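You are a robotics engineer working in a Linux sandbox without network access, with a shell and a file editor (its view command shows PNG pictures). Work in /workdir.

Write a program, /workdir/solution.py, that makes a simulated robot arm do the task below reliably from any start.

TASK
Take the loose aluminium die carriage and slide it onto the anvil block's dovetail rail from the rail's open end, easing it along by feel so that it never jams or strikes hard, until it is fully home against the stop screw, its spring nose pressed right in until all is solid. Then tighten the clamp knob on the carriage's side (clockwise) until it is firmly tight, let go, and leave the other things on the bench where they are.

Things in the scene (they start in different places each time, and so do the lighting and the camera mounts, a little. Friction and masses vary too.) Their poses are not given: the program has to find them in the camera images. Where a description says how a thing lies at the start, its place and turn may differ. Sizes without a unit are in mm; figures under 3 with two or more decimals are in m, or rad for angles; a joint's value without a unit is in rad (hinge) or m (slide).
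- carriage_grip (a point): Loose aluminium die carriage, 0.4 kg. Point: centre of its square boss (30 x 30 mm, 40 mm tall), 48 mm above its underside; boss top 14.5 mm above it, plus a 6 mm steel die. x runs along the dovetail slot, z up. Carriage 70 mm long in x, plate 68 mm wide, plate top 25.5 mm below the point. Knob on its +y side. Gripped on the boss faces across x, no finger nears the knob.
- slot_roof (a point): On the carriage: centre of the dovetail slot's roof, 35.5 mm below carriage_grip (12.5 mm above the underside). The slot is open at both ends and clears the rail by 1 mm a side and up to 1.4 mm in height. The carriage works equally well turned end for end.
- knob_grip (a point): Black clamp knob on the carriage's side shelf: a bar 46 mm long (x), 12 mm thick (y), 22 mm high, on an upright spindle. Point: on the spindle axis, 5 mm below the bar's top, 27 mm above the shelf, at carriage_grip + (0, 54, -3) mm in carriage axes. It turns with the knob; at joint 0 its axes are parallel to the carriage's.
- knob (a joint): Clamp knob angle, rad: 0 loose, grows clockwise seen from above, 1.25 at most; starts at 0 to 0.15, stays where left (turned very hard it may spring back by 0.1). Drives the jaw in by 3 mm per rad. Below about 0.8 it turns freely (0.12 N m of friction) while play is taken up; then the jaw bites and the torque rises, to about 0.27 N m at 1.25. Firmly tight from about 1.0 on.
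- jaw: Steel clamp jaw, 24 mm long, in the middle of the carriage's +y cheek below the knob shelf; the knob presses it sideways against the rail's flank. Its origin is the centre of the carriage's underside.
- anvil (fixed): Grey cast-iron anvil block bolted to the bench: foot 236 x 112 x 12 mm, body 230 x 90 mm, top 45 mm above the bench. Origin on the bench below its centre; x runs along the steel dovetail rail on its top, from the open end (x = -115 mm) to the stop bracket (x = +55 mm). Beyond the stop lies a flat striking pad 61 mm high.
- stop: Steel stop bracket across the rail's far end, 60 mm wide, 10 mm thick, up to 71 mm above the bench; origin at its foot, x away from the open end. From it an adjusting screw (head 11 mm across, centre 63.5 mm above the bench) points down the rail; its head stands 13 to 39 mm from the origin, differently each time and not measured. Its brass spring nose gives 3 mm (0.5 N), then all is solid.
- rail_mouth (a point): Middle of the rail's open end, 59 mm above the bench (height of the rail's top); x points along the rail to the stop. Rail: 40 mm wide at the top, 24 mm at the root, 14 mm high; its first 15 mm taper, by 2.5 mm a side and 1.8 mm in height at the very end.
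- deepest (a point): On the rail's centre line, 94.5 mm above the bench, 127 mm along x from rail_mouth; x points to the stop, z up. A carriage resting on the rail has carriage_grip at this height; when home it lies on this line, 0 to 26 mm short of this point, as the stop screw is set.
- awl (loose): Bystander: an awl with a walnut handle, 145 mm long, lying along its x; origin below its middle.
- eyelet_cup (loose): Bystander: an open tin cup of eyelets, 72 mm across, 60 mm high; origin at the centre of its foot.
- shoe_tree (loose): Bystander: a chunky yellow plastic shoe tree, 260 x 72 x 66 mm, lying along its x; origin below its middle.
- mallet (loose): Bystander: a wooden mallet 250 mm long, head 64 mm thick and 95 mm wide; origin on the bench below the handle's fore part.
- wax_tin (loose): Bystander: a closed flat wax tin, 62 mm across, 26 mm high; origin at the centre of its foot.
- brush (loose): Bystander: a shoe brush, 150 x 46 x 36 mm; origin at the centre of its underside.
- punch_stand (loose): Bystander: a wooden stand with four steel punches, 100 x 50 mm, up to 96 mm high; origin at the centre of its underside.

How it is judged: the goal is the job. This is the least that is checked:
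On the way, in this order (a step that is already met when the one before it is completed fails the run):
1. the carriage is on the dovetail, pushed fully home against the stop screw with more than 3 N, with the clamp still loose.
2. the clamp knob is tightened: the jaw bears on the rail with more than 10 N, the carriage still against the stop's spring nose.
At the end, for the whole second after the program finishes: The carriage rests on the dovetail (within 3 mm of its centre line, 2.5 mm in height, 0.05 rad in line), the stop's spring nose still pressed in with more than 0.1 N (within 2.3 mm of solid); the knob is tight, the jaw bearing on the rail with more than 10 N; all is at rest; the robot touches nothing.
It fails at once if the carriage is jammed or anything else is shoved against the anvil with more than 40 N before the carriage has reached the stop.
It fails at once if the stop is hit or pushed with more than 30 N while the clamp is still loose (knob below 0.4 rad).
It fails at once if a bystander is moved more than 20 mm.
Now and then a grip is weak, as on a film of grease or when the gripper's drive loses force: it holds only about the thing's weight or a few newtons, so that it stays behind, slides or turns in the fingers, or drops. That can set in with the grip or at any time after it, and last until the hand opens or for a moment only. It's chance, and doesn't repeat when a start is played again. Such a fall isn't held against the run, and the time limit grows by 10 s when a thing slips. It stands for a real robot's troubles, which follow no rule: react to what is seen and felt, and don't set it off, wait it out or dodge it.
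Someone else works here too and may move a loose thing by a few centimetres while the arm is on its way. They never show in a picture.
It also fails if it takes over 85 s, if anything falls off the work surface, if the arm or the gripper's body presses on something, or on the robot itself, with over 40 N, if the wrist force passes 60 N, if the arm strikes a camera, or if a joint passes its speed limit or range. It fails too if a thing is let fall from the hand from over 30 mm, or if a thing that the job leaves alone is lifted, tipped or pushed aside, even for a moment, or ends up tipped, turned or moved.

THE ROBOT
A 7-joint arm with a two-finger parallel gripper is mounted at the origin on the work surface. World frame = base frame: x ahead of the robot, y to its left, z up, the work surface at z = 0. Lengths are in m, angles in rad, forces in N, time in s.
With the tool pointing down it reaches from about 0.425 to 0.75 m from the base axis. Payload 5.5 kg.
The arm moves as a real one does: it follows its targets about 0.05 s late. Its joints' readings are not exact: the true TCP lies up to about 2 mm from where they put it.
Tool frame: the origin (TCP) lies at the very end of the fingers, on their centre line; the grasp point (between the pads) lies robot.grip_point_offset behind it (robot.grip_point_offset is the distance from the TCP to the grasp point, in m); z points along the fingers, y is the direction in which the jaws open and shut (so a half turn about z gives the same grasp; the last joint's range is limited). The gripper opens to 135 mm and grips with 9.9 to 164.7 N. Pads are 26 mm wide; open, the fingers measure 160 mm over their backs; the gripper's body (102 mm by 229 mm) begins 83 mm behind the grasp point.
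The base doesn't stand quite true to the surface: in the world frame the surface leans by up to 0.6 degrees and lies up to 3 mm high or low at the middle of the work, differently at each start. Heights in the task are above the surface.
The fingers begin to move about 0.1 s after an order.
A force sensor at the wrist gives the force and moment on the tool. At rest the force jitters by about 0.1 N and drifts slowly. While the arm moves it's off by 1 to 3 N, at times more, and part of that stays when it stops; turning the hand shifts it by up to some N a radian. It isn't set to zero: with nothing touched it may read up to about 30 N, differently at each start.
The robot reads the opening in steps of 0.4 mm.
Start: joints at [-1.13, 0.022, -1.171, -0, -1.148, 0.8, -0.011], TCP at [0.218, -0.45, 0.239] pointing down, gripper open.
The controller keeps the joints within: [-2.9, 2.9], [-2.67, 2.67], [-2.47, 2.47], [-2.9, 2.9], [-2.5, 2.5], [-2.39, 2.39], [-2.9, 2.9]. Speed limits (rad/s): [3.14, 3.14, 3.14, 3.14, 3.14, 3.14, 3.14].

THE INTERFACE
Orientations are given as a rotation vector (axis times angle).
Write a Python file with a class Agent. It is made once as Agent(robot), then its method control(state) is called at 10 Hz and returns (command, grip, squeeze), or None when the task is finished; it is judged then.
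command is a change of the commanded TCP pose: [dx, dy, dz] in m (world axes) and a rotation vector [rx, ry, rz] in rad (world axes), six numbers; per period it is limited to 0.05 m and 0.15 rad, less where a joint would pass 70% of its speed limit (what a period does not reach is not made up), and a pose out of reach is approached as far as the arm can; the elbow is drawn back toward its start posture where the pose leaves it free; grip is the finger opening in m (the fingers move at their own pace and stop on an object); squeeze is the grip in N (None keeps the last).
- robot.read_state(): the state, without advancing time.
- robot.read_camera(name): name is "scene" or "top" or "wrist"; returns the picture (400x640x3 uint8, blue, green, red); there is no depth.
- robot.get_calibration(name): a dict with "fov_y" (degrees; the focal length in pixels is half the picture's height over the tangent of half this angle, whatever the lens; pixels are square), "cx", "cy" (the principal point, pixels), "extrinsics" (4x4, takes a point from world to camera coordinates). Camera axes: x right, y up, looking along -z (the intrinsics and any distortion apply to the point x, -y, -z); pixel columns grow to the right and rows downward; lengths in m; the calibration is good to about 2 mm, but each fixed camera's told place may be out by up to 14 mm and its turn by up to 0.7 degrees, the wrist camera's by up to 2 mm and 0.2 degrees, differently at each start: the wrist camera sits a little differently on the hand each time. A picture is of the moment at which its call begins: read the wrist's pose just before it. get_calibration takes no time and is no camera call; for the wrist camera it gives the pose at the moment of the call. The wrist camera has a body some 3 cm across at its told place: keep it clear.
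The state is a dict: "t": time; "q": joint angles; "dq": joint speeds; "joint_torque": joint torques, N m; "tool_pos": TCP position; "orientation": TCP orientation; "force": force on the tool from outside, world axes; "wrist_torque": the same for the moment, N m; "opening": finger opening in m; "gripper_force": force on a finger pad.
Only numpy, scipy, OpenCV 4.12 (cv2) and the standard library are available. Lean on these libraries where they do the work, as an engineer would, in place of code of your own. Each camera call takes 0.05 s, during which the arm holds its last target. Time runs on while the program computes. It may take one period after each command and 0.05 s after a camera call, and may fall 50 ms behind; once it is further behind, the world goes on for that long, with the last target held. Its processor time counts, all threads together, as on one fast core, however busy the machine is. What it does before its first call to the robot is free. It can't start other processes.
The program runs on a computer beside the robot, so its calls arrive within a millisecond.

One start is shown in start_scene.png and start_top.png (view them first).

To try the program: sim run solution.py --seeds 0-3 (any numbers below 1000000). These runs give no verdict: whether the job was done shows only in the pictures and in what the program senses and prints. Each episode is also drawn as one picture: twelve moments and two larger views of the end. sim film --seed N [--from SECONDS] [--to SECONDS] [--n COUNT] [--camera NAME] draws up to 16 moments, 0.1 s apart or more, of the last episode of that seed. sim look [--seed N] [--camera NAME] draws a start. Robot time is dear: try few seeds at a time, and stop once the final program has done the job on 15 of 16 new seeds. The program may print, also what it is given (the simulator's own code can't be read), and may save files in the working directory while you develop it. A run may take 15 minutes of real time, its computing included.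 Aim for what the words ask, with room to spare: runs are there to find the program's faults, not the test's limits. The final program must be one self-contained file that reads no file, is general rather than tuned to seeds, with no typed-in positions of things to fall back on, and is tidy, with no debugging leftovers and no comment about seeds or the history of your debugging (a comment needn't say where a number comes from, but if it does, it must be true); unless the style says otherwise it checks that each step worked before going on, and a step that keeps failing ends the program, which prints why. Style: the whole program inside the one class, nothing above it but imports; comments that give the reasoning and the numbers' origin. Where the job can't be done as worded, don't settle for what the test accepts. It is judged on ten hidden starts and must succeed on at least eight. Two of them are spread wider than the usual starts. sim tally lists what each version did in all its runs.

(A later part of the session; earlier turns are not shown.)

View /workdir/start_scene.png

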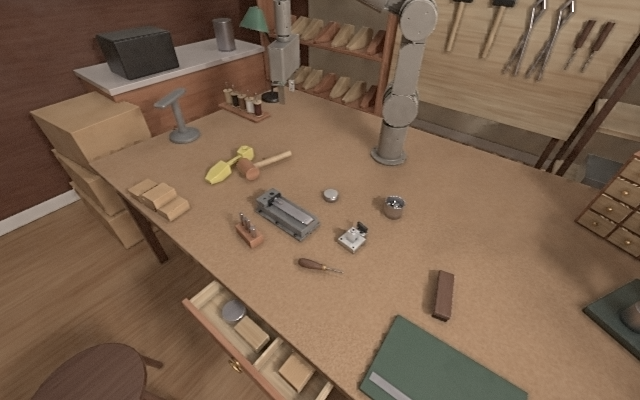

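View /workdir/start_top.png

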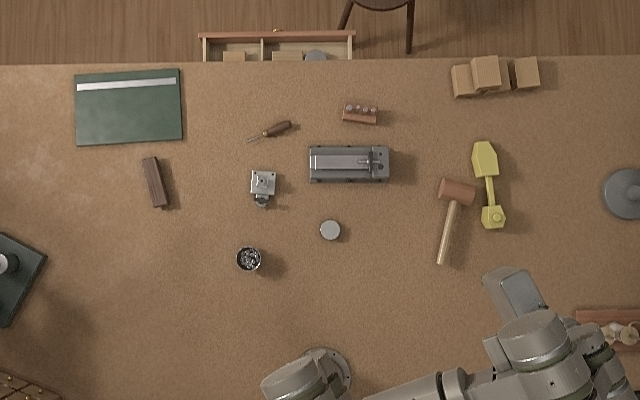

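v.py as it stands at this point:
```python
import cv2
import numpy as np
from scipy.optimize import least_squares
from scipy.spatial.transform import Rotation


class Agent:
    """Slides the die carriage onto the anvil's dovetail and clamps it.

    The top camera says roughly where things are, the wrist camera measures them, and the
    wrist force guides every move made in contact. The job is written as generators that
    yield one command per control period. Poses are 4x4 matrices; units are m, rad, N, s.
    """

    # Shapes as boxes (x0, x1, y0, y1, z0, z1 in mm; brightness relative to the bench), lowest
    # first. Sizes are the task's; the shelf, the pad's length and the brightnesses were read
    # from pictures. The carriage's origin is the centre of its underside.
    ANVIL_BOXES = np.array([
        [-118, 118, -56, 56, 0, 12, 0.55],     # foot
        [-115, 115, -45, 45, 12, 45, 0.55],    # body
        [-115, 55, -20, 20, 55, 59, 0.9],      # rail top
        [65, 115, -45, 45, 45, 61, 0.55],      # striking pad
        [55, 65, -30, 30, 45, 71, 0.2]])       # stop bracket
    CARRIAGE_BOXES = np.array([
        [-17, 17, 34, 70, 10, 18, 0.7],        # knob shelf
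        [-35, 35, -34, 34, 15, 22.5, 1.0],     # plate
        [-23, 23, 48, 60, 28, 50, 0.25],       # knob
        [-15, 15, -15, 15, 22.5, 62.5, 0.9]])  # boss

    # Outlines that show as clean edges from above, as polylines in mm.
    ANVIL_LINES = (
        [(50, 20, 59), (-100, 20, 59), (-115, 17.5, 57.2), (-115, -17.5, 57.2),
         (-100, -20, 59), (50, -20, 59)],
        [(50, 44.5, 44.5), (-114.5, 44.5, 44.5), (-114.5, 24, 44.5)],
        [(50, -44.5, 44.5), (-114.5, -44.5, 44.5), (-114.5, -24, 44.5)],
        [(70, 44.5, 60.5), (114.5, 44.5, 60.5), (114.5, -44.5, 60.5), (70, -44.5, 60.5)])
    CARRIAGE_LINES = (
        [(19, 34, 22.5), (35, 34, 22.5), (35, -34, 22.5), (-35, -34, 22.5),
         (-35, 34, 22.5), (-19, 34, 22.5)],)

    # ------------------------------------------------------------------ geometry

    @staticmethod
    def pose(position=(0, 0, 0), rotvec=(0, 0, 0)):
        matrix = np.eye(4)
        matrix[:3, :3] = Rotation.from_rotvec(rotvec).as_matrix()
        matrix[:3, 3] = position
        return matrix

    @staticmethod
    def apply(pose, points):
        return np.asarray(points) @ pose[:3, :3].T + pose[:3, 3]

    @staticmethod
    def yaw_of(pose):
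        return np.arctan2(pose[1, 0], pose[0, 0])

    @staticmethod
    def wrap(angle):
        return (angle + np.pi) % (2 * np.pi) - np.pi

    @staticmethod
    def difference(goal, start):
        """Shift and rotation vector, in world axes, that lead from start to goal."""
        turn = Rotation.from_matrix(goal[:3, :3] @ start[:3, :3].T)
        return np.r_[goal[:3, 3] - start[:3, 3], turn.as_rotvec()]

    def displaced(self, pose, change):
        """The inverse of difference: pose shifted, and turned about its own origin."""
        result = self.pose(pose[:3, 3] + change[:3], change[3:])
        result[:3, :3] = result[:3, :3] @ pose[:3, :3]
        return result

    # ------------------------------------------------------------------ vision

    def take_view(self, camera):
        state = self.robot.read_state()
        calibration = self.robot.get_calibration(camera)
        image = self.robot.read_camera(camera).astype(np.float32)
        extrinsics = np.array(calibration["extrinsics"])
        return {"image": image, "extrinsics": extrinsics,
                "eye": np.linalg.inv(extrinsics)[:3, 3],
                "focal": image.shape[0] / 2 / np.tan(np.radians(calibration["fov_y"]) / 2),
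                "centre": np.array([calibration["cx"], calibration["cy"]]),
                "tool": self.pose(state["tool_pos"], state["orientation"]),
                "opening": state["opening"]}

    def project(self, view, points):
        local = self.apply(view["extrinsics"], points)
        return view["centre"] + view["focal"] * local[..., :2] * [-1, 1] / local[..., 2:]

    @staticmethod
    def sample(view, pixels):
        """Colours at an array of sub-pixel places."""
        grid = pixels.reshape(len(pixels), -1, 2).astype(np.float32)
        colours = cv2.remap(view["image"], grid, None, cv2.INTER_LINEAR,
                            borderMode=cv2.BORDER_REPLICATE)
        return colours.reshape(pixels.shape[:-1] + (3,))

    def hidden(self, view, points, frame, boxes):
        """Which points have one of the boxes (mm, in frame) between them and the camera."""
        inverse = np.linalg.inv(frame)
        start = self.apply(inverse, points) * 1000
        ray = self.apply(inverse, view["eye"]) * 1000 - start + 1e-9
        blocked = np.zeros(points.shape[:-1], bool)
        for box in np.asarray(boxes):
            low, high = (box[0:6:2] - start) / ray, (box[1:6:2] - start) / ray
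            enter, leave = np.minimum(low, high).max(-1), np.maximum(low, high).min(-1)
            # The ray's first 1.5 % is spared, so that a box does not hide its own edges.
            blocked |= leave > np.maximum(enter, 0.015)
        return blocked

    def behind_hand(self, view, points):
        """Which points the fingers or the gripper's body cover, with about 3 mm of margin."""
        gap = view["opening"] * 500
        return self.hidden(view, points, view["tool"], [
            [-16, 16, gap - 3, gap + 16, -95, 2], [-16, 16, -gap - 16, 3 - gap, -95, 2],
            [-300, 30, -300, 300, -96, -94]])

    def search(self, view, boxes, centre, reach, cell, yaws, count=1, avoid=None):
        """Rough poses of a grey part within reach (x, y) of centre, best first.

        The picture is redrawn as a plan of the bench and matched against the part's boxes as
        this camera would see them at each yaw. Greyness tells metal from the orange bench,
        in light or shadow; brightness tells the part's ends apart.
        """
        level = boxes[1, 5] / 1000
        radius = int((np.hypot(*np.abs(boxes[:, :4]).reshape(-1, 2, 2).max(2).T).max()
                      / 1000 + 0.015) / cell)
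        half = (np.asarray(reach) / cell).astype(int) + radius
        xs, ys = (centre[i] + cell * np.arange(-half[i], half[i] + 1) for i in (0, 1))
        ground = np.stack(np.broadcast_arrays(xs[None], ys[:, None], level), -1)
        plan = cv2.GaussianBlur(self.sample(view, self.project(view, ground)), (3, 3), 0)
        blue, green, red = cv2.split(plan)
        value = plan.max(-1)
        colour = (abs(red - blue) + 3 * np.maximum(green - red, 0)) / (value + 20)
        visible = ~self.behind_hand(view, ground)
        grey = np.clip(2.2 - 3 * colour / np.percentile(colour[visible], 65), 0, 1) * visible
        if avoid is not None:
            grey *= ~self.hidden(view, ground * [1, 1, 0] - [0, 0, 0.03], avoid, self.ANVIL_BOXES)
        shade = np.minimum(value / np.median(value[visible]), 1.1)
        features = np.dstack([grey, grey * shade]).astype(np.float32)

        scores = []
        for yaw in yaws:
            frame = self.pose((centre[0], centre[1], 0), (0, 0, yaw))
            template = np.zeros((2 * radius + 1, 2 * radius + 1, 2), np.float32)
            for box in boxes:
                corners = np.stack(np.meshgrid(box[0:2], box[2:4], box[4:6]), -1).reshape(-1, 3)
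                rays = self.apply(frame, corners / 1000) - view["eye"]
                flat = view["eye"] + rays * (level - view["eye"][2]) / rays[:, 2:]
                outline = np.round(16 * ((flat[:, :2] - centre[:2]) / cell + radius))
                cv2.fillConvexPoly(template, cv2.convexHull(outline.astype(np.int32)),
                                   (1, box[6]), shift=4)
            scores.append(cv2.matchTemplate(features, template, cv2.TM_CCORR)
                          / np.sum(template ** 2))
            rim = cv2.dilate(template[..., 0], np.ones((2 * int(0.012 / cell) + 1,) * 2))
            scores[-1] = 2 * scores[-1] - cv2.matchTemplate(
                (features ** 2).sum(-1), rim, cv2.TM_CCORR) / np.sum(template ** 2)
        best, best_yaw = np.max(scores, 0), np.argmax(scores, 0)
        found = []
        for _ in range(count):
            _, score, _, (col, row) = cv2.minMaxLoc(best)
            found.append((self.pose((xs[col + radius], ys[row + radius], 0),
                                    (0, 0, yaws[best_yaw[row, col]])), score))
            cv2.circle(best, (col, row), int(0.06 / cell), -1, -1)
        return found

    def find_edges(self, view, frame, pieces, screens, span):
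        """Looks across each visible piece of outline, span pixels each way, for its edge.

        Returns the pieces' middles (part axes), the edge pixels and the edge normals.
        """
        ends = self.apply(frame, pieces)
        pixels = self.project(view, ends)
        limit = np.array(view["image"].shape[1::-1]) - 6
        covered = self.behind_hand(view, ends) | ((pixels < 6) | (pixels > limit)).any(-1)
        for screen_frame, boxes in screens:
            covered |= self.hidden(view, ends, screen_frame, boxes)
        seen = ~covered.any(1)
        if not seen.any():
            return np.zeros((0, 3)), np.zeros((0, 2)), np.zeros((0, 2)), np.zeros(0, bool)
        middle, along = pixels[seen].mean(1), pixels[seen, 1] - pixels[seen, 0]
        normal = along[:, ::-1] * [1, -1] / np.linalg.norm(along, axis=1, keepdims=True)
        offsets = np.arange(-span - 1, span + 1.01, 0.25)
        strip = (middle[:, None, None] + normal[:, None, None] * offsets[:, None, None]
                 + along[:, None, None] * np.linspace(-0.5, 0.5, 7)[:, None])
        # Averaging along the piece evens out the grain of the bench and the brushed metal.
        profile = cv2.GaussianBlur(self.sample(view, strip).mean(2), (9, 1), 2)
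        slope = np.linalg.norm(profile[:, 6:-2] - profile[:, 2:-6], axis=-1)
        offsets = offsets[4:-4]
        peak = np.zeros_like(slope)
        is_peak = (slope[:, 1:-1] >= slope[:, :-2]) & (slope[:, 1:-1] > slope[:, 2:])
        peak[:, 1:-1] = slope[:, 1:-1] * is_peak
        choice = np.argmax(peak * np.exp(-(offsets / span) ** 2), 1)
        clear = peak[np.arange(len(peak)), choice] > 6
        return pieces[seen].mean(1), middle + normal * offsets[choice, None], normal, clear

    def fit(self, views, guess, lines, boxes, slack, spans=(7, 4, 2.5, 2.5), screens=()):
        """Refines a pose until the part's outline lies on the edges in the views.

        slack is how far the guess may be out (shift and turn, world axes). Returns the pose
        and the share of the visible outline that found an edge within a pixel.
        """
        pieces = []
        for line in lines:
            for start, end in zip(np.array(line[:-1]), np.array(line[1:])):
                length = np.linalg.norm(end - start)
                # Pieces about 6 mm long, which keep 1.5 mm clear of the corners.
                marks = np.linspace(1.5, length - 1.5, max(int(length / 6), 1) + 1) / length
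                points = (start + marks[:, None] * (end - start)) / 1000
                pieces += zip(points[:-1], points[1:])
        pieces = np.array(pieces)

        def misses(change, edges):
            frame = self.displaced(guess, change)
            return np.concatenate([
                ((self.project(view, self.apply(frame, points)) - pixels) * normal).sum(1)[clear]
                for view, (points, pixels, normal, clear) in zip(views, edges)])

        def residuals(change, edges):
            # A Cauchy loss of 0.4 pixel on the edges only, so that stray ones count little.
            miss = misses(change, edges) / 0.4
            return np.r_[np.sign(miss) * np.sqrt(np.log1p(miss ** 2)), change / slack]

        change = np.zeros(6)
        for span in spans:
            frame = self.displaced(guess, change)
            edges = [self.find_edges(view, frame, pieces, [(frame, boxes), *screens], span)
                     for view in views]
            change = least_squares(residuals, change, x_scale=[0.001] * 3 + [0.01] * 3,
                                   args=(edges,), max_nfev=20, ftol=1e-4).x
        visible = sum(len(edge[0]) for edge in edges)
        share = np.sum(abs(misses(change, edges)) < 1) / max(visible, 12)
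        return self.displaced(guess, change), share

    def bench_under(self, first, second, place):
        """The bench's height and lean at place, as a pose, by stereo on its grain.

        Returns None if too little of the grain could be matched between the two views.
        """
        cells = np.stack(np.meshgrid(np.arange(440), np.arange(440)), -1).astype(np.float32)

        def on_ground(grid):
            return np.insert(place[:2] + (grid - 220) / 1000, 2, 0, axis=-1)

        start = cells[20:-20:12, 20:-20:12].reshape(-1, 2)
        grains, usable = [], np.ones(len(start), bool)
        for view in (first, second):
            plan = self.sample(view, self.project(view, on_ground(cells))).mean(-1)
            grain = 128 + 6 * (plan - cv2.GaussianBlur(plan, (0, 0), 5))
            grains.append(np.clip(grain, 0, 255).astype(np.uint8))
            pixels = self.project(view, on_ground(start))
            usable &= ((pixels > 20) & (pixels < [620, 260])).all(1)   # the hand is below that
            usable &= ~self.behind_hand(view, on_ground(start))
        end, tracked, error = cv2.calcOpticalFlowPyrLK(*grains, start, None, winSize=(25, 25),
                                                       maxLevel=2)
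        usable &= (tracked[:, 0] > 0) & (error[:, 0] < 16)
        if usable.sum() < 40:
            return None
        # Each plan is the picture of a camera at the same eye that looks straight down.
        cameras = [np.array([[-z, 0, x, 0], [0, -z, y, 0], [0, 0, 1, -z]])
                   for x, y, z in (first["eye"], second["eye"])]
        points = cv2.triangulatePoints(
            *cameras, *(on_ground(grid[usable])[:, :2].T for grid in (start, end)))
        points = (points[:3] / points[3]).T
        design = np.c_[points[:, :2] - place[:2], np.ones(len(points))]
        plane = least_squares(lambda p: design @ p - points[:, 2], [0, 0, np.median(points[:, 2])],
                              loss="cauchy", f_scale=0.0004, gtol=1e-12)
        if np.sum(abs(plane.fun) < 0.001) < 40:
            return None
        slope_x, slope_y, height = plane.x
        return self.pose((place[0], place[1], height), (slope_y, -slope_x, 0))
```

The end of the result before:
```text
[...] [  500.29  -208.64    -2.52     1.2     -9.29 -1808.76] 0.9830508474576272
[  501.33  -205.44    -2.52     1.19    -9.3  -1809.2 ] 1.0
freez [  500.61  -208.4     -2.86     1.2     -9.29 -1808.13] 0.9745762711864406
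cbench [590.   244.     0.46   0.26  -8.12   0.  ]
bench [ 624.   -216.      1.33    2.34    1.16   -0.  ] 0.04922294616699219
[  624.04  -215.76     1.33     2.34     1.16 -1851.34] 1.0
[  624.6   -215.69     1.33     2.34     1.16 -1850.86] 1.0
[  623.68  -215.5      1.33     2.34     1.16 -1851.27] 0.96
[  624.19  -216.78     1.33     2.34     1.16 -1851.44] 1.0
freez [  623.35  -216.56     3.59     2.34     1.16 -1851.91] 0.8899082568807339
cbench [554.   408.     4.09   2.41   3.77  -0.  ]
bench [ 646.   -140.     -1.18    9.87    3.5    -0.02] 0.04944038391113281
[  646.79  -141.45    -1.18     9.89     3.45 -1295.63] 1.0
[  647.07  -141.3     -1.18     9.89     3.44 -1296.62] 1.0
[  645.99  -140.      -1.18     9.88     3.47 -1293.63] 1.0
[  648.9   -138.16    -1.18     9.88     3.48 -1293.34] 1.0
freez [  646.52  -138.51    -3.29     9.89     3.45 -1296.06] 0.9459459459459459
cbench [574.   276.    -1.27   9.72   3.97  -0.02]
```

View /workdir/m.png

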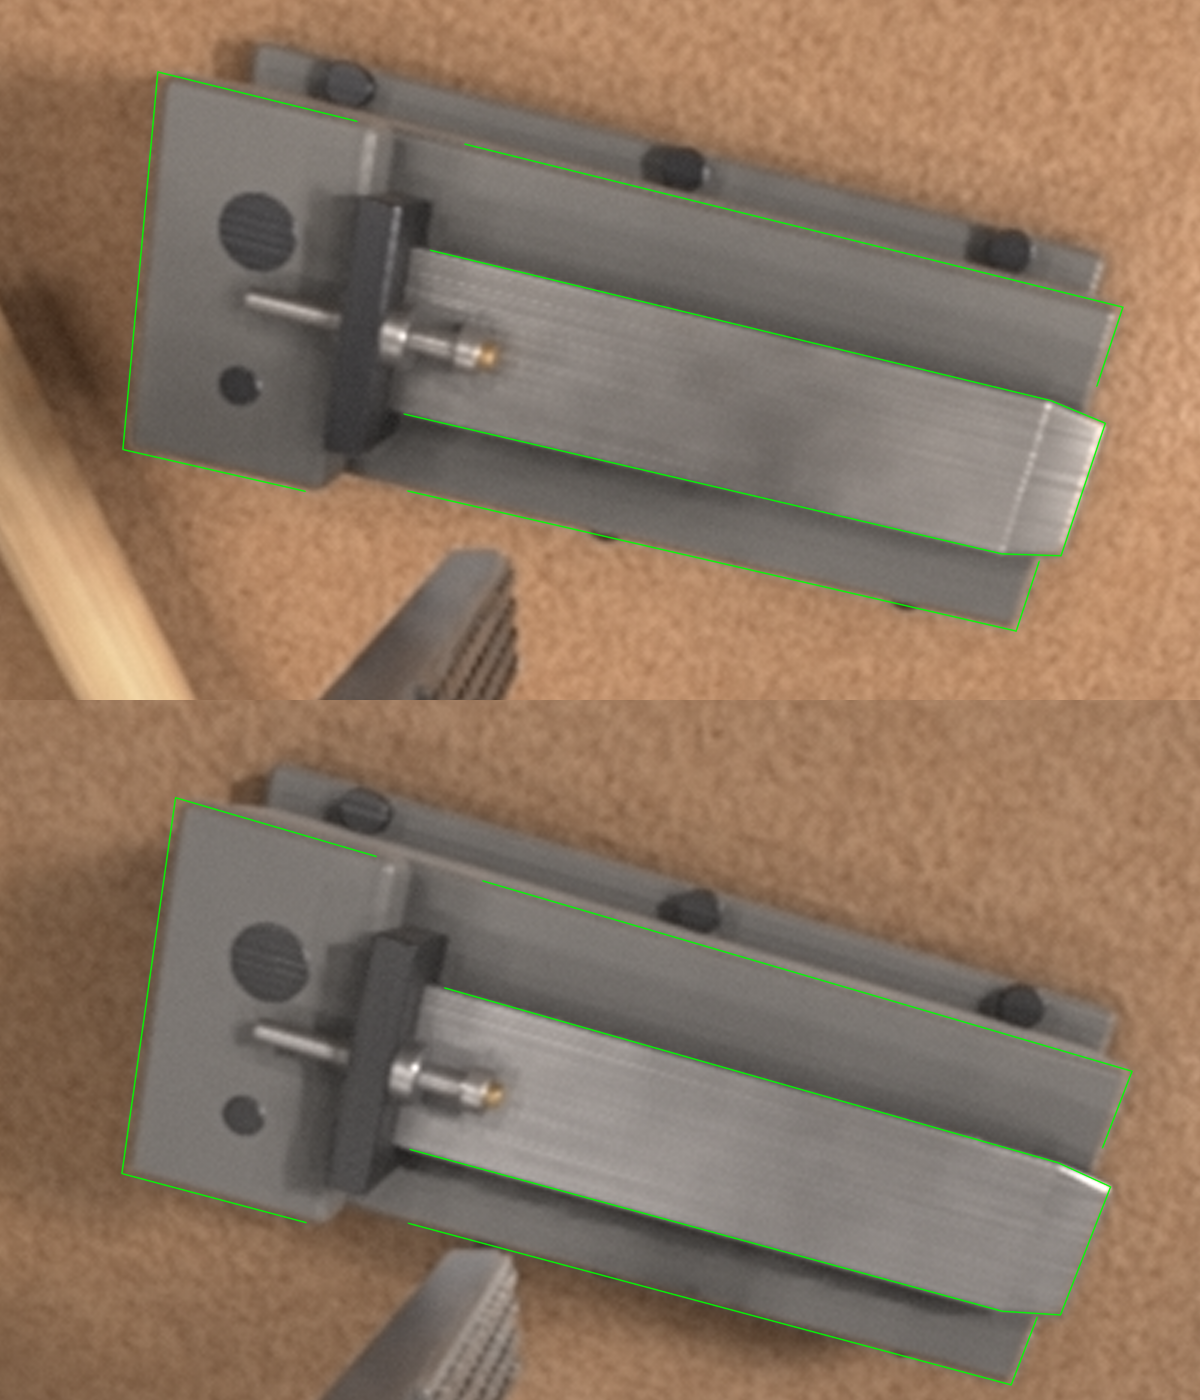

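```bash
cd /workdir; python3 - <<'E'
s=open('head.txt').read()
i=s.index("    # Outlines that show")
s=s[:i]+'''    # The sharp top edges of the rail and of the carriage's plate, as polylines in mm. The
    # anvil's body is left out because its edges are chamfered.
    RAIL_OUTLINE = [(50, 20, 59), (-100, 20, 59), (-115, 17.5, 57.2), (-115, -17.5, 57.2),
                    (-100, -20, 59), (50, -20, 59)]
    PLATE_OUTLINE = [(19, 34, 22.5), (35, 34, 22.5), (35, -34, 22.5), (-35, -34, 22.5),
                     (-35, 34, 22.5), (-19, 34, 22.5)]

'''
open('head.txt','w').write(s)
s=open('vis.txt').read()
s=s.replace("guess, lines, boxes","guess, outline, boxes")
s=s.replace('''        for line in lines:
            for start, end in zip(np.array(line[:-1]), np.array(line[1:])):
                length = np.linalg.norm(end - start)
                # Pieces about 6 mm long, which keep 1.5 mm clear of the corners.
                marks = np.linspace(1.5, length - 1.5, max(int(length / 6), 1) + 1) / length
                points = (start + marks[:, None] * (end - start)) / 1000
                pieces += zip(points[:-1], points[1:])
''','''        for start, end in zip(np.array(outline[:-1]), np.array(outline[1:])):
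            length = np.linalg.norm(end - start)
            # Pieces about 6 mm long, which keep 1.5 mm clear of the corners.
            marks = np.linspace(1.5, length - 1.5, max(int(length / 6), 1) + 1) / length
            points = (start + marks[:, None] * (end - start)) / 1000
            pieces += zip(points[:-1], points[1:])
''')
open('vis.txt','w').write(s)
E
cat > p2.txt <<'E'
    def __init__(s, robot):
        s.robot=robot; np.set_printoptions(precision=2,suppress=True,linewidth=200); s.g=s.run(); s.grip=.135; s.sq=60;s.D=[]
    def control(s,st):
        s.st=st; s.tool=s.pose(st['tool_pos'],st['orientation'])
        return next(s.g,None)
    def step(s,d):
        s.target=s.displaced(s.target,np.array(d,float)); yield np.array(d,float),s.grip,s.sq
    def wait(s,n):
        for i in range(n): yield from s.step(np.zeros(6))
    def go(s,G,fix=0):
        T0=s.target; d=s.difference(G,T0)
        n=int(max(np.linalg.norm(d[:3])/.025,np.linalg.norm(d[3:])/.08,4))+2
        for i in range(1,n+1):
            u=i/n;u=u*u*(3-2*u)
            yield from s.step(s.difference(s.displaced(T0,d*u),s.target))
        yield from s.wait(2)
        for i in range(fix):
            s.log('settle');yield from s.wait(1)
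    def log(s,tag): print(tag,round(s.st['t'],1),s.difference(s.tool,s.target)*1e3,s.st['tool_pos']*1e3,s.st['force'],s.st['wrist_torque']*100,round(s.st['opening']*1e3,1),round(s.st['gripper_force'],1))
    def touch(s,v):
        f0=s.st['force'][2]
        for i in range(60):
            yield from s.step([0,0,-v,0,0,0]); s.log('down')
            if s.st['force'][2]-f0>8:break
        for i in range(6): yield from s.wait(1); s.log('hold')
        for i in range(8): yield from s.step([0,0,v,0,0,0]); s.log('up')
    def down(s,p,yaw): return s.pose(p,(0,0,yaw))@s.pose(rotvec=(np.pi,0,0))
    def run(s):
        s.target=s.tool
        top=s.take_view('top');Y=np.radians(np.arange(0,360,6))
        (A,_),=s.search(top,s.ANVIL_BOXES,np.array([.55,0]),(.25,.55),.004,Y)
        (C,_),=s.search(top,s.CARRIAGE_BOXES,np.array([.55,0]),(.25,.6),.004,Y[::2],1,A)
        vs=[]
        for x in (.03,-.08):
            yield from s.go(A@s.down((x,0,.12),-np.pi/2),3); vs.append(s.take_view('wrist'))
        (T,_),=s.search(vs[1],s.ANVIL_BOXES,A[:3,3],(.05,.05),.002,s.yaw_of(A)+np.radians(np.r_[-8:9:2]))
        A=s.bench_under(*vs,T[:3,3])@s.pose(rotvec=(0,0,s.yaw_of(T)))
        A,q=s.fit(vs[1:],A,s.RAIL_OUTLINE,s.ANVIL_BOXES,np.array([.01,.01,1e-5,1e-5,1e-5,.1]));print(q,s.apply(A,[-.08,0,.059]))
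        s.grip=.01
        yield from s.go(A@s.down((-.08,0,.065),-np.pi/2),10)
        yield from s.touch(.0004)
        s.grip=.135
        yield from s.go(A@s.down((-.08,0,.12),-np.pi/2))
        yaw=min((s.yaw_of(C)+k*np.pi/2 for k in(1,-1)),key=lambda y:abs(s.wrap(y-np.pi-.4)))
        yield from s.go(s.down(C[:3,3]+[0,0,.12],yaw),2)
        v=s.take_view('wrist')
        (C,_),=s.search(v,s.CARRIAGE_BOXES,C[:3,3],(.06,.06),.002,Y)
        C,q=s.fit([v],C,s.PLATE_OUTLINE,s.CARRIAGE_BOXES,np.array([.01,.01,.002,.003,.003,.1]));print(q,C[:3,3])
        side=np.sign(s.wrap(yaw-s.yaw_of(C)))*np.pi/2
        s.grip=.046
        yield from s.go(C@s.down((0,0,.08),side),5)
        yield from s.go(C@s.down((0,0,.029),side),3)
        ims=[s.take_view('wrist')['image']]
        yield from s.touch(.0007)
        s.grip=0
        for i in range(8): yield from s.wait(1); s.log('close')
        ims.append(s.take_view('wrist')['image'])
        yield from s.go(C@s.down((0,0,.1),side),3)
        yield from s.go(A@s.down((-.16,0,.1),-np.pi/2),3)
        yield from s.go(A@s.down((-.16,0,.075),-np.pi/2),10)
        ims.append(s.take_view('wrist')['image']);ims.append(vs[1]['image'])
        cv2.imwrite('m.png',np.vstack([np.hstack(ims[:2]),np.hstack(ims[2:])]).astype(np.uint8))
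        for i in range(20): yield from s.step([.0003 if i<10 else -.0003,0,0,0,0,0]); s.log('x')
        for i in range(20): yield from s.step([0,.0003 if i<10 else -.0003,0,0,0,0]); s.log('y')
E
cat head.txt vis.txt p2.txt > p2.py; sim run p2.py --seeds 1
```

View /workdir/m.png

```text
seed 1: ran (27.69 s, 0.84 s of it while the program computed)
  peaks (forces smoothed over 0.04 s; joint_speed as a share of its limit): {'wrist_N': 12.41, 'joint_speed': 0.32}
  printed:
    settle 3.1 [-0.09 -0.4   0.71 -0.29 -1.56 -0.03] [ 640.14 -145.74  120.71] [ 1.23 -6.52 -3.19] [-6.77 -4.67 11.03] 135.0 0.0
    settle 3.2 [-0.15 -0.38  0.64 -0.2  -1.16 -0.03] [ 640.08 -145.73  120.64] [ 1.22 -6.4  -3.13] [-6.21 -4.72 11.1 ] 135.0 0.0
    settle 3.3 [-0.14 -0.39  0.57 -0.15 -0.98 -0.03] [ 640.09 -145.73  120.57] [ 0.98 -6.35 -3.37] [-5.28 -2.73 10.24] 135.0 0.0
    settle 4.3 [ 0.37  0.46  0.31  0.06 -0.11  2.45] [617.74 -37.29 120.31] [ 1.44 -6.64 -3.41] [-8.76 -5.62 10.85] 135.0 0.0
    settle 4.4 [ 0.26  0.47  0.4   0.04 -0.51  1.54] [617.62 -37.28 120.4 ] [ 1.18 -6.55 -3.49] [-7.44 -5.01 10.56] 135.0 0.0
    settle 4.5 [ 0.21  0.48  0.48  0.02 -0.82  1.55] [617.57 -37.27 120.48] [ 1.27 -6.48 -3.57] [-7.26 -5.43 10.9 ] 135.0 0.0
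    1.0 [ 0.63 -0.06  0.06]
    settle 5.5 [-0.2   0.04  0.2   1.46 -0.78 -0.47] [626.38 -63.73  64.03] [ 1.44 -6.63 -3.07] [-6.78 -6.54 10.33] 11.7 0.0
    settle 5.6 [-0.21 -0.14  0.21  1.11 -0.75 -0.48] [626.36 -63.91  64.05] [ 1.24 -6.47 -3.  ] [-5.79 -5.99 10.81] 10.2 0.0
    settle 5.7 [-0.23 -0.29  0.21  0.82 -0.71 -0.5 ] [626.34 -64.06  64.05] [ 1.17 -6.53 -2.98] [-6.21 -6.4  10.92] 10.2 0.0
    settle 5.8 [-0.24 -0.4   0.22  0.62 -0.7  -0.51] [626.33 -64.17  64.05] [ 1.25 -6.75 -2.98] [-5.53 -6.25 11.17] 10.2 0.0
    settle 5.9 [-0.25 -0.45  0.22  0.52 -0.67 -0.51] [626.32 -64.22  64.05] [ 1.12 -6.54 -3.13] [-6.13 -6.17 10.92] 10.2 0.0
    settle 6.0 [-0.26 -0.48  0.22  0.46 -0.67 -0.51] [626.32 -64.25  64.05] [ 1.07 -6.6  -3.17] [-5.94 -6.75 11.27] 10.2 0.0
    settle 6.1 [-0.26 -0.51  0.22  0.41 -0.67 -0.52] [626.31 -64.28  64.06] [ 1.21 -6.53 -3.04] [-5.61 -5.77 10.34] 10.2 0.0
    settle 6.2 [-0.26 -0.52  0.22  0.39 -0.66 -0.52] [626.31 -64.29  64.05] [ 1.19 -6.48 -3.01] [-5.75 -6.53 10.4 ] 10.2 0.0
    settle 6.3 [-0.26 -0.53  0.22  0.37 -0.67 -0.52] [626.31 -64.3   64.06] [ 1.15 -6.53 -3.01] [-5.74 -6.12 10.87] 10.2 0.0
    settle 6.4 [-0.26 -0.53  0.22  0.36 -0.67 -0.52] [626.31 -64.31  64.06] [ 1.16 -6.47 -2.95] [-5.64 -6.07 10.19] 10.2 0.0
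    down 6.6 [ 0.37 -0.61  0.16  0.22 -1.83 -0.51] [626.94 -64.38  63.59] [ 1.55 -6.24 -3.12] [-5.66 -7.28 10.94] 10.2 0.0
    down 6.7 [ 0.36 -0.61  0.22  0.25 -1.56 -0.51] [626.93 -64.38  63.25] [ 1.34 -6.42 -2.92] [-5.29 -6.1  10.58] 10.2 0.0
    down 6.8 [ 0.54 -0.63  0.56  0.21 -1.94 -0.51] [627.11 -64.4   63.19] [ 1.34 -6.21 -2.96] [-5.22 -6.03 10.76] 10.2 0.0
    down 6.9 [ 0.76 -0.65  0.93  0.16 -2.45 -0.51] [627.33 -64.42  63.17] [ 1.43 -6.13 -3.1 ] [-6.18 -6.02 10.03] 10.2 0.0
    down 7.0 [ 0.98 -0.68  1.29  0.1  -2.95 -0.51] [627.55 -64.45  63.12] [ 1.48 -6.22 -2.99] [-5.25 -5.93 10.3 ] 10.2 0.0
    down 7.1 [ 1.2  -0.7   1.61  0.05 -3.43 -0.5 ] [627.78 -64.47  63.04] [ 1.49 -6.28 -2.88] [-5.74 -6.07 10.15] 10.2 0.0
    down 7.2 [ 1.43 -0.72  1.91  0.01 -3.89  0.11] [628.   -64.49  62.95] [ 1.46 -6.53 -3.13] [-5.66 -5.61 11.62] 10.2 0.0
    down 7.3 [ 1.65 -0.75  2.2  -0.04 -4.34  0.27] [628.22 -64.52  62.84] [ 1.35 -6.5  -3.03] [-5.61 -5.5  10.54] 10.2 0.0
    down 7.4 [ 1.19 -0.69  1.86  0.05 -3.53  0.29] [627.76 -64.46  62.09] [ 1.03 -6.58 -3.19] [-5.87 -4.61 11.5 ] 10.2 0.0
    down 7.5 [ 0.69 -0.64  1.51  0.14 -2.65  0.28] [627.26 -64.41  61.34] [ 0.91 -6.42 -3.18] [-4.79 -4.38 10.15] 10.2 0.0
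    down 7.6 [ 0.41 -0.62  1.36  0.18 -2.21  0.29] [626.98 -64.39  60.79] [ 1.21 -6.3  -3.24] [-5.22 -6.12 11.18] 10.2 0.0
    down 7.7 [ 0.13 -0.58  0.91  0.28 -1.38  0.29] [626.7  -64.35  59.94] [ 1.54 -6.48 -3.12] [-5.35 -6.65 11.07] 10.2 0.0
    down 7.8 [-0.17 -0.55  0.51  0.37 -0.56  0.28] [626.4  -64.32  59.14] [ 1.43 -6.23 -2.72] [-6.1  -5.58 10.97] 10.2 0.0
    down 7.9 [-0.25 -0.54  0.49  0.38 -0.43  0.29] [626.32 -64.31  58.73] [ 1.41 -6.62 -2.96] [-5.79 -6.49 10.9 ] 10.2 0.0
    down 8.0 [-0.3  -0.54  0.54  0.39 -0.39  0.29] [626.27 -64.31  58.38] [ 1.55 -6.46 -2.92] [-5.86 -6.71 10.98] 10.2 0.0
    down 8.1 [-0.36 -0.53  0.58  0.39 -0.34  0.29] [626.21 -64.3   58.02] [ 1.78 -6.58 -2.82] [-5.72 -5.46 10.7 ] 10.2 0.0
    down 8.2 [-0.38 -0.53  0.84  0.39 -0.32  0.3 ] [626.19 -64.3   57.87] [ 1.08 -6.62  3.15] [ 0.86  9.93 11.15] 10.2 3.1
    down 8.3 [-0.39 -0.53  1.23  0.39 -0.33  0.29] [626.19 -64.3   57.87] [ 1.66 -6.46  5.62] [ 4.69 -0.81 10.91] 10.2 4.2
    hold 8.4 [-0.38 -0.53  1.23  0.4  -0.34  0.29] [626.19 -64.3   57.87] [ 1.65 -6.62  6.09] [ 5.17 -2.29 10.39] 10.2 4.5
    hold 8.5 [-0.39 -0.53  1.23  0.39 -0.33  0.3 ] [626.18 -64.3   57.86] [ 1.7  -6.48  6.09] [ 4.73 -2.29 10.48] 10.2 4.5
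    hold 8.6 [-0.39 -0.53  1.23  0.39 -0.33  0.3 ] [626.18 -64.3   57.86] [ 1.84 -6.67  6.17] [ 5.14 -2.75 10.65] 10.2 4.5
    hold 8.7 [-0.39 -0.53  1.23  0.39 -0.33  0.3 ] [626.18 -64.3   57.86] [ 1.76 -6.44  6.14] [ 4.46 -2.49 10.91] 10.2 4.5
    hold 8.8 [-0.39 -0.53  1.23  0.39 -0.34  0.3 ] [626.19 -64.3   57.87] [ 1.65 -6.54  6.2 ] [ 4.71 -2.1  11.1 ] 10.2 4.5
    hold 8.9 [-0.39 -0.53  1.23  0.39 -0.33  0.3 ] [626.19 -64.3   57.86] [ 1.59 -6.51  6.15] [ 4.63 -2.54 10.49] 10.2 4.5
    up 9.0 [-0.39 -0.53  0.83  0.4  -0.33  0.29] [626.19 -64.3   57.86] [ 1.73 -6.49  6.14] [ 5.   -1.59 11.18] 10.2 4.5
    up 9.1 [-0.38 -0.53  0.43  0.39 -0.34  0.3 ] [626.19 -64.3   57.86] [ 1.56 -6.4   6.12] [ 5.17 -2.39 10.36] 10.2 4.5
    up 9.2 [-0.38 -0.53  0.03  0.39 -0.34  0.29] [626.19 -64.3   57.87] [ 1.76 -6.46  6.14] [ 5.   -2.84 10.73] 10.2 4.5
    up 9.3 [-0.39 -0.53 -0.37  0.39 -0.33  0.29] [626.18 -64.3   57.86] [ 1.63 -6.48  6.21] [ 4.54 -2.73 10.65] 10.2 4.5
    up 9.4 [-0.39 -0.52 -0.77  0.4  -0.33  0.3 ] [626.18 -64.29  57.86] [ 1.62 -6.41  6.12] [ 4.8  -2.53 10.66] 10.2 4.5
    up 9.5 [-0.38 -0.53 -1.17  0.39 -0.35  0.3 ] [626.19 -64.3   57.87] [ 1.67 -6.58  6.15] [ 4.95 -2.74 11.3 ] 10.2 4.5
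    up 9.6 [-0.39 -0.53 -1.57  0.39 -0.32  0.29] [626.18 -64.3   57.86] [ 1.74 -6.52  6.25] [ 5.11 -2.08 10.99] 10.2 4.5
    up 9.7 [-0.39 -0.53 -1.97  0.39 -0.33  0.3 ] [626.19 -64.3   57.86] [ 1.8  -6.59  6.17] [ 4.69 -2.32 10.42] 10.2 4.5
    settle 12.2 [-0.24 -1.69  2.12 -2.79 -3.24  0.27] [573.76 274.31 122.12] [ 1.49 -6.81 -2.99] [-8.67 -4.66  8.9 ] 135.0 0.0
    settle 12.3 [ 0.04 -1.56  1.37 -3.   -2.77  0.28] [574.04 274.44 121.37] [ 1.65 -6.91 -3.05] [-7.01 -4.77  9.83] 135.0 0.0
    0.972972972972973 [ 0.58  0.25 -0.01]
    settle 13.4 [ 0.04 -0.73  0.33 -0.63 -0.69 -0.61] [583.14 250.65  75.02] [ 1.56 -6.55 -3.21] [-6.9  -3.51  8.9 ] 46.0 0.0
    settle 13.5 [ 0.12 -0.7   0.33 -0.54 -0.89 -0.61] [583.23 250.68  75.01] [ 1.73 -6.39 -2.99] [-7.4  -4.06  8.66] 46.0 0.0
    settle 13.6 [ 0.19 -0.67  0.34 -0.48 -1.05 -0.62] [583.29 250.71  75.02] [ 1.73 -6.44 -3.12] [-7.23 -3.86  9.19] 46.0 0.0
    settle 13.7 [ 0.22 -0.65  0.34 -0.44 -1.14 -0.61] [583.33 250.73  75.02] [ 1.81 -6.51 -2.99] [-7.89 -4.15  8.56] 46.0 0.0
    settle 13.8 [ 0.25 -0.64  0.33 -0.4  -1.21 -0.61] [583.36 250.74  75.02] [ 1.71 -6.43 -3.27] [-7.48 -4.33  8.69] 46.0 0.0
    settle 14.7 [ 0.03 -0.72 -0.02 -0.56 -0.84  0.25] [583.17 250.67  23.67] [ 1.44 -6.6  -3.27] [-7.35 -3.24  9.08] 46.0 0.0
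    settle 14.8 [ 0.02 -0.72 -0.02 -0.56 -0.84  0.25] [583.17 250.66  23.67] [ 1.63 -6.46 -3.21] [-7.64 -4.    8.88] 46.0 0.0
    settle 14.9 [-0.05 -0.51 -0.01 -0.16 -0.7   0.24] [583.09 250.87  23.67] [ 1.48 -6.44 -3.23] [-6.9  -5.32  8.74] 46.0 0.0
    down 15.2 [-0.25 -0.06  0.67  0.71 -0.31  0.21] [582.9  251.33  23.65] [ 1.57 -6.81 -3.3 ] [-7.47 -4.13  9.34] 46.0 0.0
    down 15.3 [ 0.02  0.06  1.37  0.99 -0.97  0.2 ] [583.17 251.44  23.65] [ 1.56 -6.61 -3.42] [-6.91 -5.34  9.71] 46.0 0.0
    down 15.4 [ 0.82  0.4   2.07  1.79 -2.89  0.2 ] [583.96 251.78  23.66] [ 1.68 -6.91 -3.19] [-7.13 -4.7  10.05] 46.0 0.0
    down 15.5 [ 0.52  0.27  1.91  1.52 -2.25  0.21] [583.66 251.65  22.8 ] [ 1.57 -7.05 -3.21] [-9.02 -3.62  9.62] 46.0 0.0
    down 15.6 [ 0.05  0.06  1.41  1.02 -1.09  0.16] [583.2  251.44  21.6 ] [-1.47 -8.21  6.24] [-69.68  83.34   1.2 ] 46.0 4.8
    hold 15.7 [ 0.06  0.06  1.39  1.02 -1.11  0.16] [583.2  251.45  21.58] [-1.83 -8.35  7.96] [-77.36  92.56   1.51] 46.0 5.7
    hold 15.8 [ 0.06  0.06  1.39  1.02 -1.1   0.16] [583.2  251.45  21.57] [-1.9  -8.34  8.01] [-75.98  93.44   1.09] 46.0 5.7
    hold 15.9 [ 0.06  0.06  1.39  1.02 -1.11  0.16] [583.21 251.44  21.58] [-2.02 -8.29  7.86] [-76.82  93.04   1.8 ] 46.0 5.7
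    hold 16.0 [ 0.06  0.07  1.39  1.03 -1.11  0.16] [583.21 251.45  21.58] [-1.92 -8.4   7.96] [-76.64  92.48   0.85] 46.0 5.7
    hold 16.1 [ 0.06  0.06  1.39  1.02 -1.11  0.16] [583.2  251.45  21.57] [-2.06 -8.35  7.91] [-76.95  93.01   0.6 ] 46.0 5.7
    hold 16.2 [ 0.06  0.06  1.39  1.01 -1.1   0.17] [583.2  251.45  21.57] [-1.92 -8.37  8.01] [-76.4   92.98   1.29] 46.0 5.7
    up 16.3 [ 0.06  0.06  0.69  1.02 -1.1   0.16] [583.2  251.45  21.57] [-1.98 -8.29  8.03] [-77.15  93.4    0.59] 46.0 5.7
    up 16.4 [ 0.06  0.06 -0.01  1.01 -1.1   0.17] [583.2  251.45  21.57] [-2.07 -8.27  7.95] [-76.18  92.86   1.35] 46.0 5.7
    up 16.5 [ 0.06  0.07 -0.71  1.02 -1.1   0.17] [583.2  251.45  21.57] [-2.11 -8.26  8.11] [-76.08  93.03   1.5 ] 46.0 5.7
    up 16.6 [ 0.06  0.06 -1.41  1.02 -1.1   0.17] [583.2  251.45  21.57] [-2.01 -8.34  7.94] [-75.86  92.76   0.8 ] 46.0 5.7
    up 16.7 [ 0.06  0.06 -2.11  1.02 -1.1   0.17] [583.2  251.45  21.57] [-2.02 -8.37  8.07] [-76.07  93.36   1.22] 46.0 5.7
    up 16.8 [ 0.06  0.06 -2.81  1.02 -1.1   0.16] [583.2  251.44  21.57] [-2.11 -8.27  8.02] [-77.    93.16   1.11] 46.0 5.7
    up 16.9 [ 0.06  0.06 -3.51  1.02 -1.11  0.16] [583.2  251.45  21.57] [-1.97 -8.26  7.96] [-77.29  93.02   0.7 ] 46.0 5.7
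    up 17.0 [ 0.06  0.06 -4.21  1.02 -1.1   0.16] [583.2  251.45  21.57] [-2.03 -8.34  7.9 ] [-76.77  92.91   1.19] 46.0 5.7
    close 17.1 [ 0.05  0.06 -4.22  1.02 -1.09  0.16] [583.2  251.44  21.57] [-2.1  -8.39  7.94] [-76.71  93.16   1.5 ] 46.0 5.7
    close 17.2 [ 0.21  0.13 -4.19  1.18 -1.41  0.16] [583.35 251.51  21.6 ] [ 1.73 -4.38  8.  ] [36.02 -8.74  6.89] 33.6 8.9
    close 17.3 [ 0.17  0.12 -4.18  1.13 -1.34  0.22] [583.31 251.51  21.6 ] [ 1.5  -6.59  7.53] [-40.88   0.05  11.23] 29.8 66.1
    close 17.4 [ 0.17  0.12 -4.19  1.13 -1.35  0.21] [583.32 251.5   21.6 ] [ 1.41 -6.29  7.44] [-28.76   5.07   9.91] 29.8 66.1
    close 17.5 [ 0.17  0.12 -4.18  1.13 -1.35  0.21] [583.32 251.5   21.6 ] [ 1.46 -6.25  7.45] [-28.66   4.79  10.84] 29.8 66.1
    close 17.6 [ 0.17  0.12 -4.18  1.14 -1.35  0.21] [583.32 251.51  21.6 ] [ 1.42 -6.21  7.47] [-28.77   3.94  10.82] 29.8 66.1
    close 17.7 [ 0.17  0.12 -4.19  1.13 -1.34  0.22] [583.31 251.5   21.6 ] [ 1.41 -6.12  7.33] [-28.86   4.94  11.51] 29.8 66.1
    close 17.8 [ 0.18  0.12 -4.18  1.14 -1.36  0.21] [583.32 251.5   21.6 ] [ 1.39 -6.22  7.41] [-28.6    4.42  10.85] 29.8 66.1
    settle 18.6 [ 0.38  0.19  0.8   1.27 -1.65 -0.58] [583.47 251.57  95.49] [ 1.85 -6.62 -7.56] [-5.42 -3.34 10.22] 29.8 63.8
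    settle 18.7 [ 0.35  0.18  0.79  1.25 -1.58 -0.58] [583.44 251.56  95.47] [ 1.23 -6.74 -8.18] [-9.22  6.64  9.89] 29.8 63.8
    settle 18.8 [ 0.37  0.18  0.79  1.26 -1.61 -0.58] [583.45 251.56  95.48] [ 1.43 -6.65 -7.94] [-7.83  1.52  9.6 ] 29.8 63.8
    settle 20.2 [-2.44  1.57  2.99  1.58  0.71  1.06] [602.81  14.94 101.77] [ 1.59 -6.17 -7.85] [-5.24 -6.79 10.16] 29.8 63.8
    settle 20.3 [-2.55  1.26  2.03  1.55  2.23  0.99] [602.7   14.62 100.81] [ 1.38 -6.21 -8.27] [-7.15 -1.64 10.72] 29.8 63.8
    settle 20.4 [-2.65  0.62  1.26  0.95  3.46  0.38] [602.6   13.98 100.04] [ 1.74 -6.09 -8.42] [-5.89 -2.6  10.68] 29.8 63.8
    settle 21.3 [ 0.35 -0.54  0.63 -0.09 -1.61  0.13] [605.36  12.74  74.41] [ 1.71 -6.62 -8.01] [-7.31 -1.29 10.83] 29.8 63.8
    settle 21.4 [ 0.29 -0.54  0.55 -0.09 -1.5   0.14] [605.3   12.74  74.33] [ 1.67 -6.69 -7.92] [-7.24  0.27 10.9 ] 29.8 63.8
    settle 21.5 [ 0.23 -0.54  0.49 -0.09 -1.38  0.14] [605.25  12.74  74.27] [ 1.78 -6.62 -7.85] [-6.96 -1.3  11.09] 29.8 63.8
    settle 21.6 [ 0.21 -0.54  0.45 -0.09 -1.33  0.14] [605.22  12.74  74.23] [ 1.85 -6.54 -7.72] [-6.17  0.02 11.3 ] 29.8 63.8
    settle 21.7 [ 0.19 -0.54  0.41 -0.09 -1.29  0.13] [605.2   12.73  74.19] [ 1.58 -6.65 -7.86] [-6.77 -0.09 10.9 ] 29.8 63.8
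    settle 21.8 [ 0.18 -0.54  0.39 -0.1  -1.28  0.13] [605.2   12.73  74.17] [ 1.64 -6.56 -7.77] [-7.42 -0.76 10.86] 29.8 63.8
    settle 21.9 [ 0.18 -0.54  0.38 -0.09 -1.28  0.14] [605.2   12.74  74.16] [ 1.73 -6.74 -7.76] [-7.15 -0.54 11.14] 29.8 63.8
    settle 22.0 [ 0.19 -0.54  0.37 -0.09 -1.28  0.14] [605.2   12.74  74.15] [ 1.82 -6.56 -7.82] [-7.77 -0.69 10.97] 29.8 63.8
    settle 22.1 [ 0.19 -0.54  0.37 -0.09 -1.29  0.14] [605.2   12.74  74.15] [ 1.8  -6.54 -7.88] [-7.25 -0.75 11.38] 29.8 63.8
    settle 22.2 [ 0.2  -0.54  0.36 -0.09 -1.3   0.13] [605.21  12.73  74.14] [ 1.78 -6.67 -7.73] [-6.94 -0.41 10.88] 29.8 63.8
    x 22.5 [ 0.   -0.54  0.37 -0.09 -1.51  0.14] [605.32  12.74  74.15] [ 1.73 -6.69 -7.58] [-6.79  0.5  11.31] 29.8 63.8
    x 22.6 [-0.07 -0.53  0.4  -0.09 -1.95  0.14] [605.55  12.74  74.18] [ 1.72 -6.47 -7.48] [-6.94 -0.71 10.57] 29.8 63.8
    x 22.7 [-0.24 -0.54  0.15 -0.09 -1.89  0.14] [605.67  12.74  73.93] [ 1.31 -6.72 -7.56] [-6.85  8.41 10.32] 29.8 63.8
    x 22.8 [-0.67 -0.53 -0.75 -0.1  -0.72  0.15] [605.55  12.74  73.03] [ 1.79 -6.48 -7.65] [-7.01 -0.66 10.59] 29.8 63.8
    x 22.9 [-1.01 -0.54 -1.44 -0.11  0.07  0.14] [605.51  12.74  72.34] [ 1.95 -6.18 -7.6 ] [-7.06 -0.74 10.99] 29.8 63.8
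    x 23.0 [-1.17 -0.53 -1.88 -0.12  0.46  0.14] [605.64  12.74  71.9 ] [ 1.74 -6.28 -7.92] [-7.24 -0.45 10.47] 29.8 63.8
    x 23.1 [-0.38 -0.52 -1.13 -0.1  -1.2   0.15] [606.73  12.76  72.65] [ 1.31 -5.77 -7.63] [-6.13  0.16 10.08] 29.8 63.8
    x 23.2 [ 0.87 -0.49 -0.37 -0.06 -3.76  0.15] [608.29  12.78  73.41] [ 1.78 -6.19 -7.56] [-7.13 -2.   10.57] 29.8 63.8
    x 23.3 [ 0.79 -0.49  0.1  -0.07 -3.35  0.14] [608.5   12.78  73.88] [ 1.58 -6.36 -7.38] [-7.54  1.83  9.95] 29.8 63.8
    x 23.4 [ 0.21 -0.49  0.26 -0.08 -1.95  0.14] [608.22  12.78  74.04] [ 1.48 -6.48 -7.65] [-6.62  0.24 10.2 ] 29.8 63.8
    x 23.5 [ 0.47 -0.5   0.31 -0.09 -1.67  0.14] [608.19  12.78  74.09] [ 1.44 -6.48 -7.7 ] [-7.06  2.17 10.58] 29.8 63.8
    x 23.6 [ 0.78 -0.49  0.31 -0.08 -1.68  0.14] [608.19  12.78  74.09] [ 1.52 -6.3  -7.62] [-6.51 -0.09 10.5 ] 29.8 63.8
    x 23.7 [ 1.08 -0.49  0.31 -0.08 -1.68  0.14] [608.19  12.78  74.09] [ 1.65 -6.27 -7.67] [-6.38 -0.91 10.62] 29.8 63.8
    x 23.8 [ 1.38 -0.5   0.31 -0.09 -1.68  0.14] [608.19  12.78  74.09] [ 1.51 -6.3  -7.66] [-6.99  0.83 11.27] 29.8 63.8
    x 23.9 [ 1.68 -0.5   0.31 -0.09 -1.67  0.14] [608.19  12.78  74.09] [ 1.64 -6.35 -7.64] [-6.24 -0.59 10.43] 29.8 63.8
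    x 24.0 [ 1.98 -0.5   0.31 -0.09 -1.68  0.14] [608.19  12.78  74.09] [ 1.58 -6.3  -7.72] [-7.05 -0.48 10.19] 29.8 63.8
    x 24.1 [ 1.56 -0.51 -0.01 -0.1  -0.84  0.14] [607.48  12.77  73.77] [ 1.12 -6.51 -8.07] [-7.77  4.91 10.8 ] 29.8 63.8
    x 24.2 [ 1.14 -0.51  0.17 -0.1  -0.73  0.14] [606.75  12.76  73.95] [ 1.36 -6.51 -7.52] [-7.14  0.07 10.79] 29.8 63.8
    x 24.3 [ 0.88 -0.52  0.46 -0.1  -0.88  0.14] [606.2   12.75  74.24] [ 1.75 -6.51 -7.52] [-7.09 -5.01 10.24] 29.8 63.8
    x 24.4 [-0.18 -0.54  0.54 -0.12  0.76  0.14] [604.84  12.73  74.32] [ 1.   -6.4  -7.91] [-6.64  0.94 10.19] 29.8 63.8
    y 24.5 [-0.86 -0.85  0.57 -0.14  1.58  0.13] [604.16  12.72  74.35] [ 1.4  -6.24 -7.94] [-6.55 -0.27 10.87] 29.8 63.8
    y 24.6 [-0.99 -1.16  0.6  -0.13  1.71  0.13] [604.02  12.72  74.38] [ 1.38 -6.4  -8.01] [-6.44 -1.39 10.52] 29.8 63.8
    y 24.7 [-0.94 -1.45  0.58 -0.13  1.46  0.13] [604.07  12.72  74.36] [ 1.26 -6.16 -8.03] [-7.22  1.18 10.33] 29.8 63.8
    y 24.8 [-0.14 -1.75  0.58 -0.12 -0.52 -1.21] [604.88  12.73  74.36] [ 1.52 -6.31 -7.8 ] [-6.02 -2.91 10.64] 29.8 63.8
    y 24.9 [-0.04 -2.04  0.58 -0.12 -0.76 -1.89] [604.97  12.73  74.36] [ 1.28 -6.47 -7.73] [-7.08 -0.15 10.82] 29.8 63.8
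    y 25.0 [ 0.07 -2.34  0.58 -0.12 -1.02 -2.51] [605.08  12.74  74.36] [ 1.44 -6.32 -7.93] [-6.23 -1.04 10.62] 29.8 63.8
    y 25.1 [ 0.13 -2.61  0.58 -0.14 -1.17 -3.05] [605.14  12.76  74.36] [ 1.69 -7.54 -7.74] [-22.97  -0.54   9.77] 29.8 63.8
    y 25.2 [ 0.15 -2.1   0.58 -0.13 -1.27 -2.28] [605.16  13.57  74.36] [ 1.64 -6.51 -7.59] [-7.14 -0.65 10.53] 29.8 63.8
    y 25.3 [ 0.14 -1.54  0.58 -0.13 -1.3  -1.39] [605.16  14.44  74.36] [ 1.61 -6.21 -7.5 ] [-5.71 -0.19 10.26] 29.8 63.8
    y 25.4 [ 0.14 -1.12  0.58 -0.13 -1.34 -0.71] [605.16  15.16  74.36] [ 1.17 -6.29 -7.7 ] [-6.06 -0.22  9.99] 29.8 63.8
    y 25.5 [ 0.14 -0.56  0.58 -0.14 -1.35 -0.44] [605.15  15.42  74.36] [ 1.44 -6.52 -7.83] [-8.46 -0.61 10.76] 29.8 63.8
    y 25.6 [ 0.15 -0.25  0.58 -0.14 -1.38 -0.43] [605.17  15.42  74.36] [ 1.39 -6.33 -7.69] [-7.83 -0.44 10.81] 29.8 63.8
    y 25.7 [ 0.16  0.05  0.58 -0.13 -1.39 -0.43] [605.17  15.43  74.36] [ 1.54 -6.3  -7.74] [-6.87 -0.1  10.3 ] 29.8 63.8
    y 25.8 [ 0.16  0.35  0.57 -0.14 -1.41 -0.44] [605.18  15.42  74.35] [ 1.5  -6.38 -7.79] [-7.28 -0.54 10.82] 29.8 63.8
    y 25.9 [ 0.17  0.65  0.58 -0.14 -1.43 -0.44] [605.18  15.43  74.36] [ 1.47 -6.31 -7.73] [-7.51 -0.6  10.82] 29.8 63.8
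    y 26.0 [ 0.17  0.95  0.57 -0.13 -1.43 -0.1 ] [605.19  15.42  74.35] [ 1.42 -6.41 -7.62] [-6.57 -0.4  10.46] 29.8 63.8
    y 26.1 [ 0.18  1.25  0.58 -0.11 -1.44  1.41] [605.19  15.42  74.36] [ 1.51 -6.54 -7.69] [-6.9  0.3 11. ] 29.8 63.8
    y 26.2 [ 0.18  1.54  0.58 -0.08 -1.44  2.35] [605.2   15.42  74.36] [ 1.29 -5.54 -7.85] [ 6.45  0.54 11.53] 29.8 63.8
    y 26.3 [ 0.2   1.04  0.58 -0.1  -1.44  1.8 ] [605.21  14.61  74.36] [ 1.61 -6.51 -7.89] [-6.52 -0.3  11.76] 29.8 63.8
    y 26.4 [ 0.22  0.46  0.58 -0.1  -1.44  1.04] [605.24  13.74  74.36] [ 1.46 -6.56 -7.97] [-7.65 -0.63 10.69] 29.8 63.8
seed 1 drawn, picture: /workdir/pics/film_5_1.png
1 run
```

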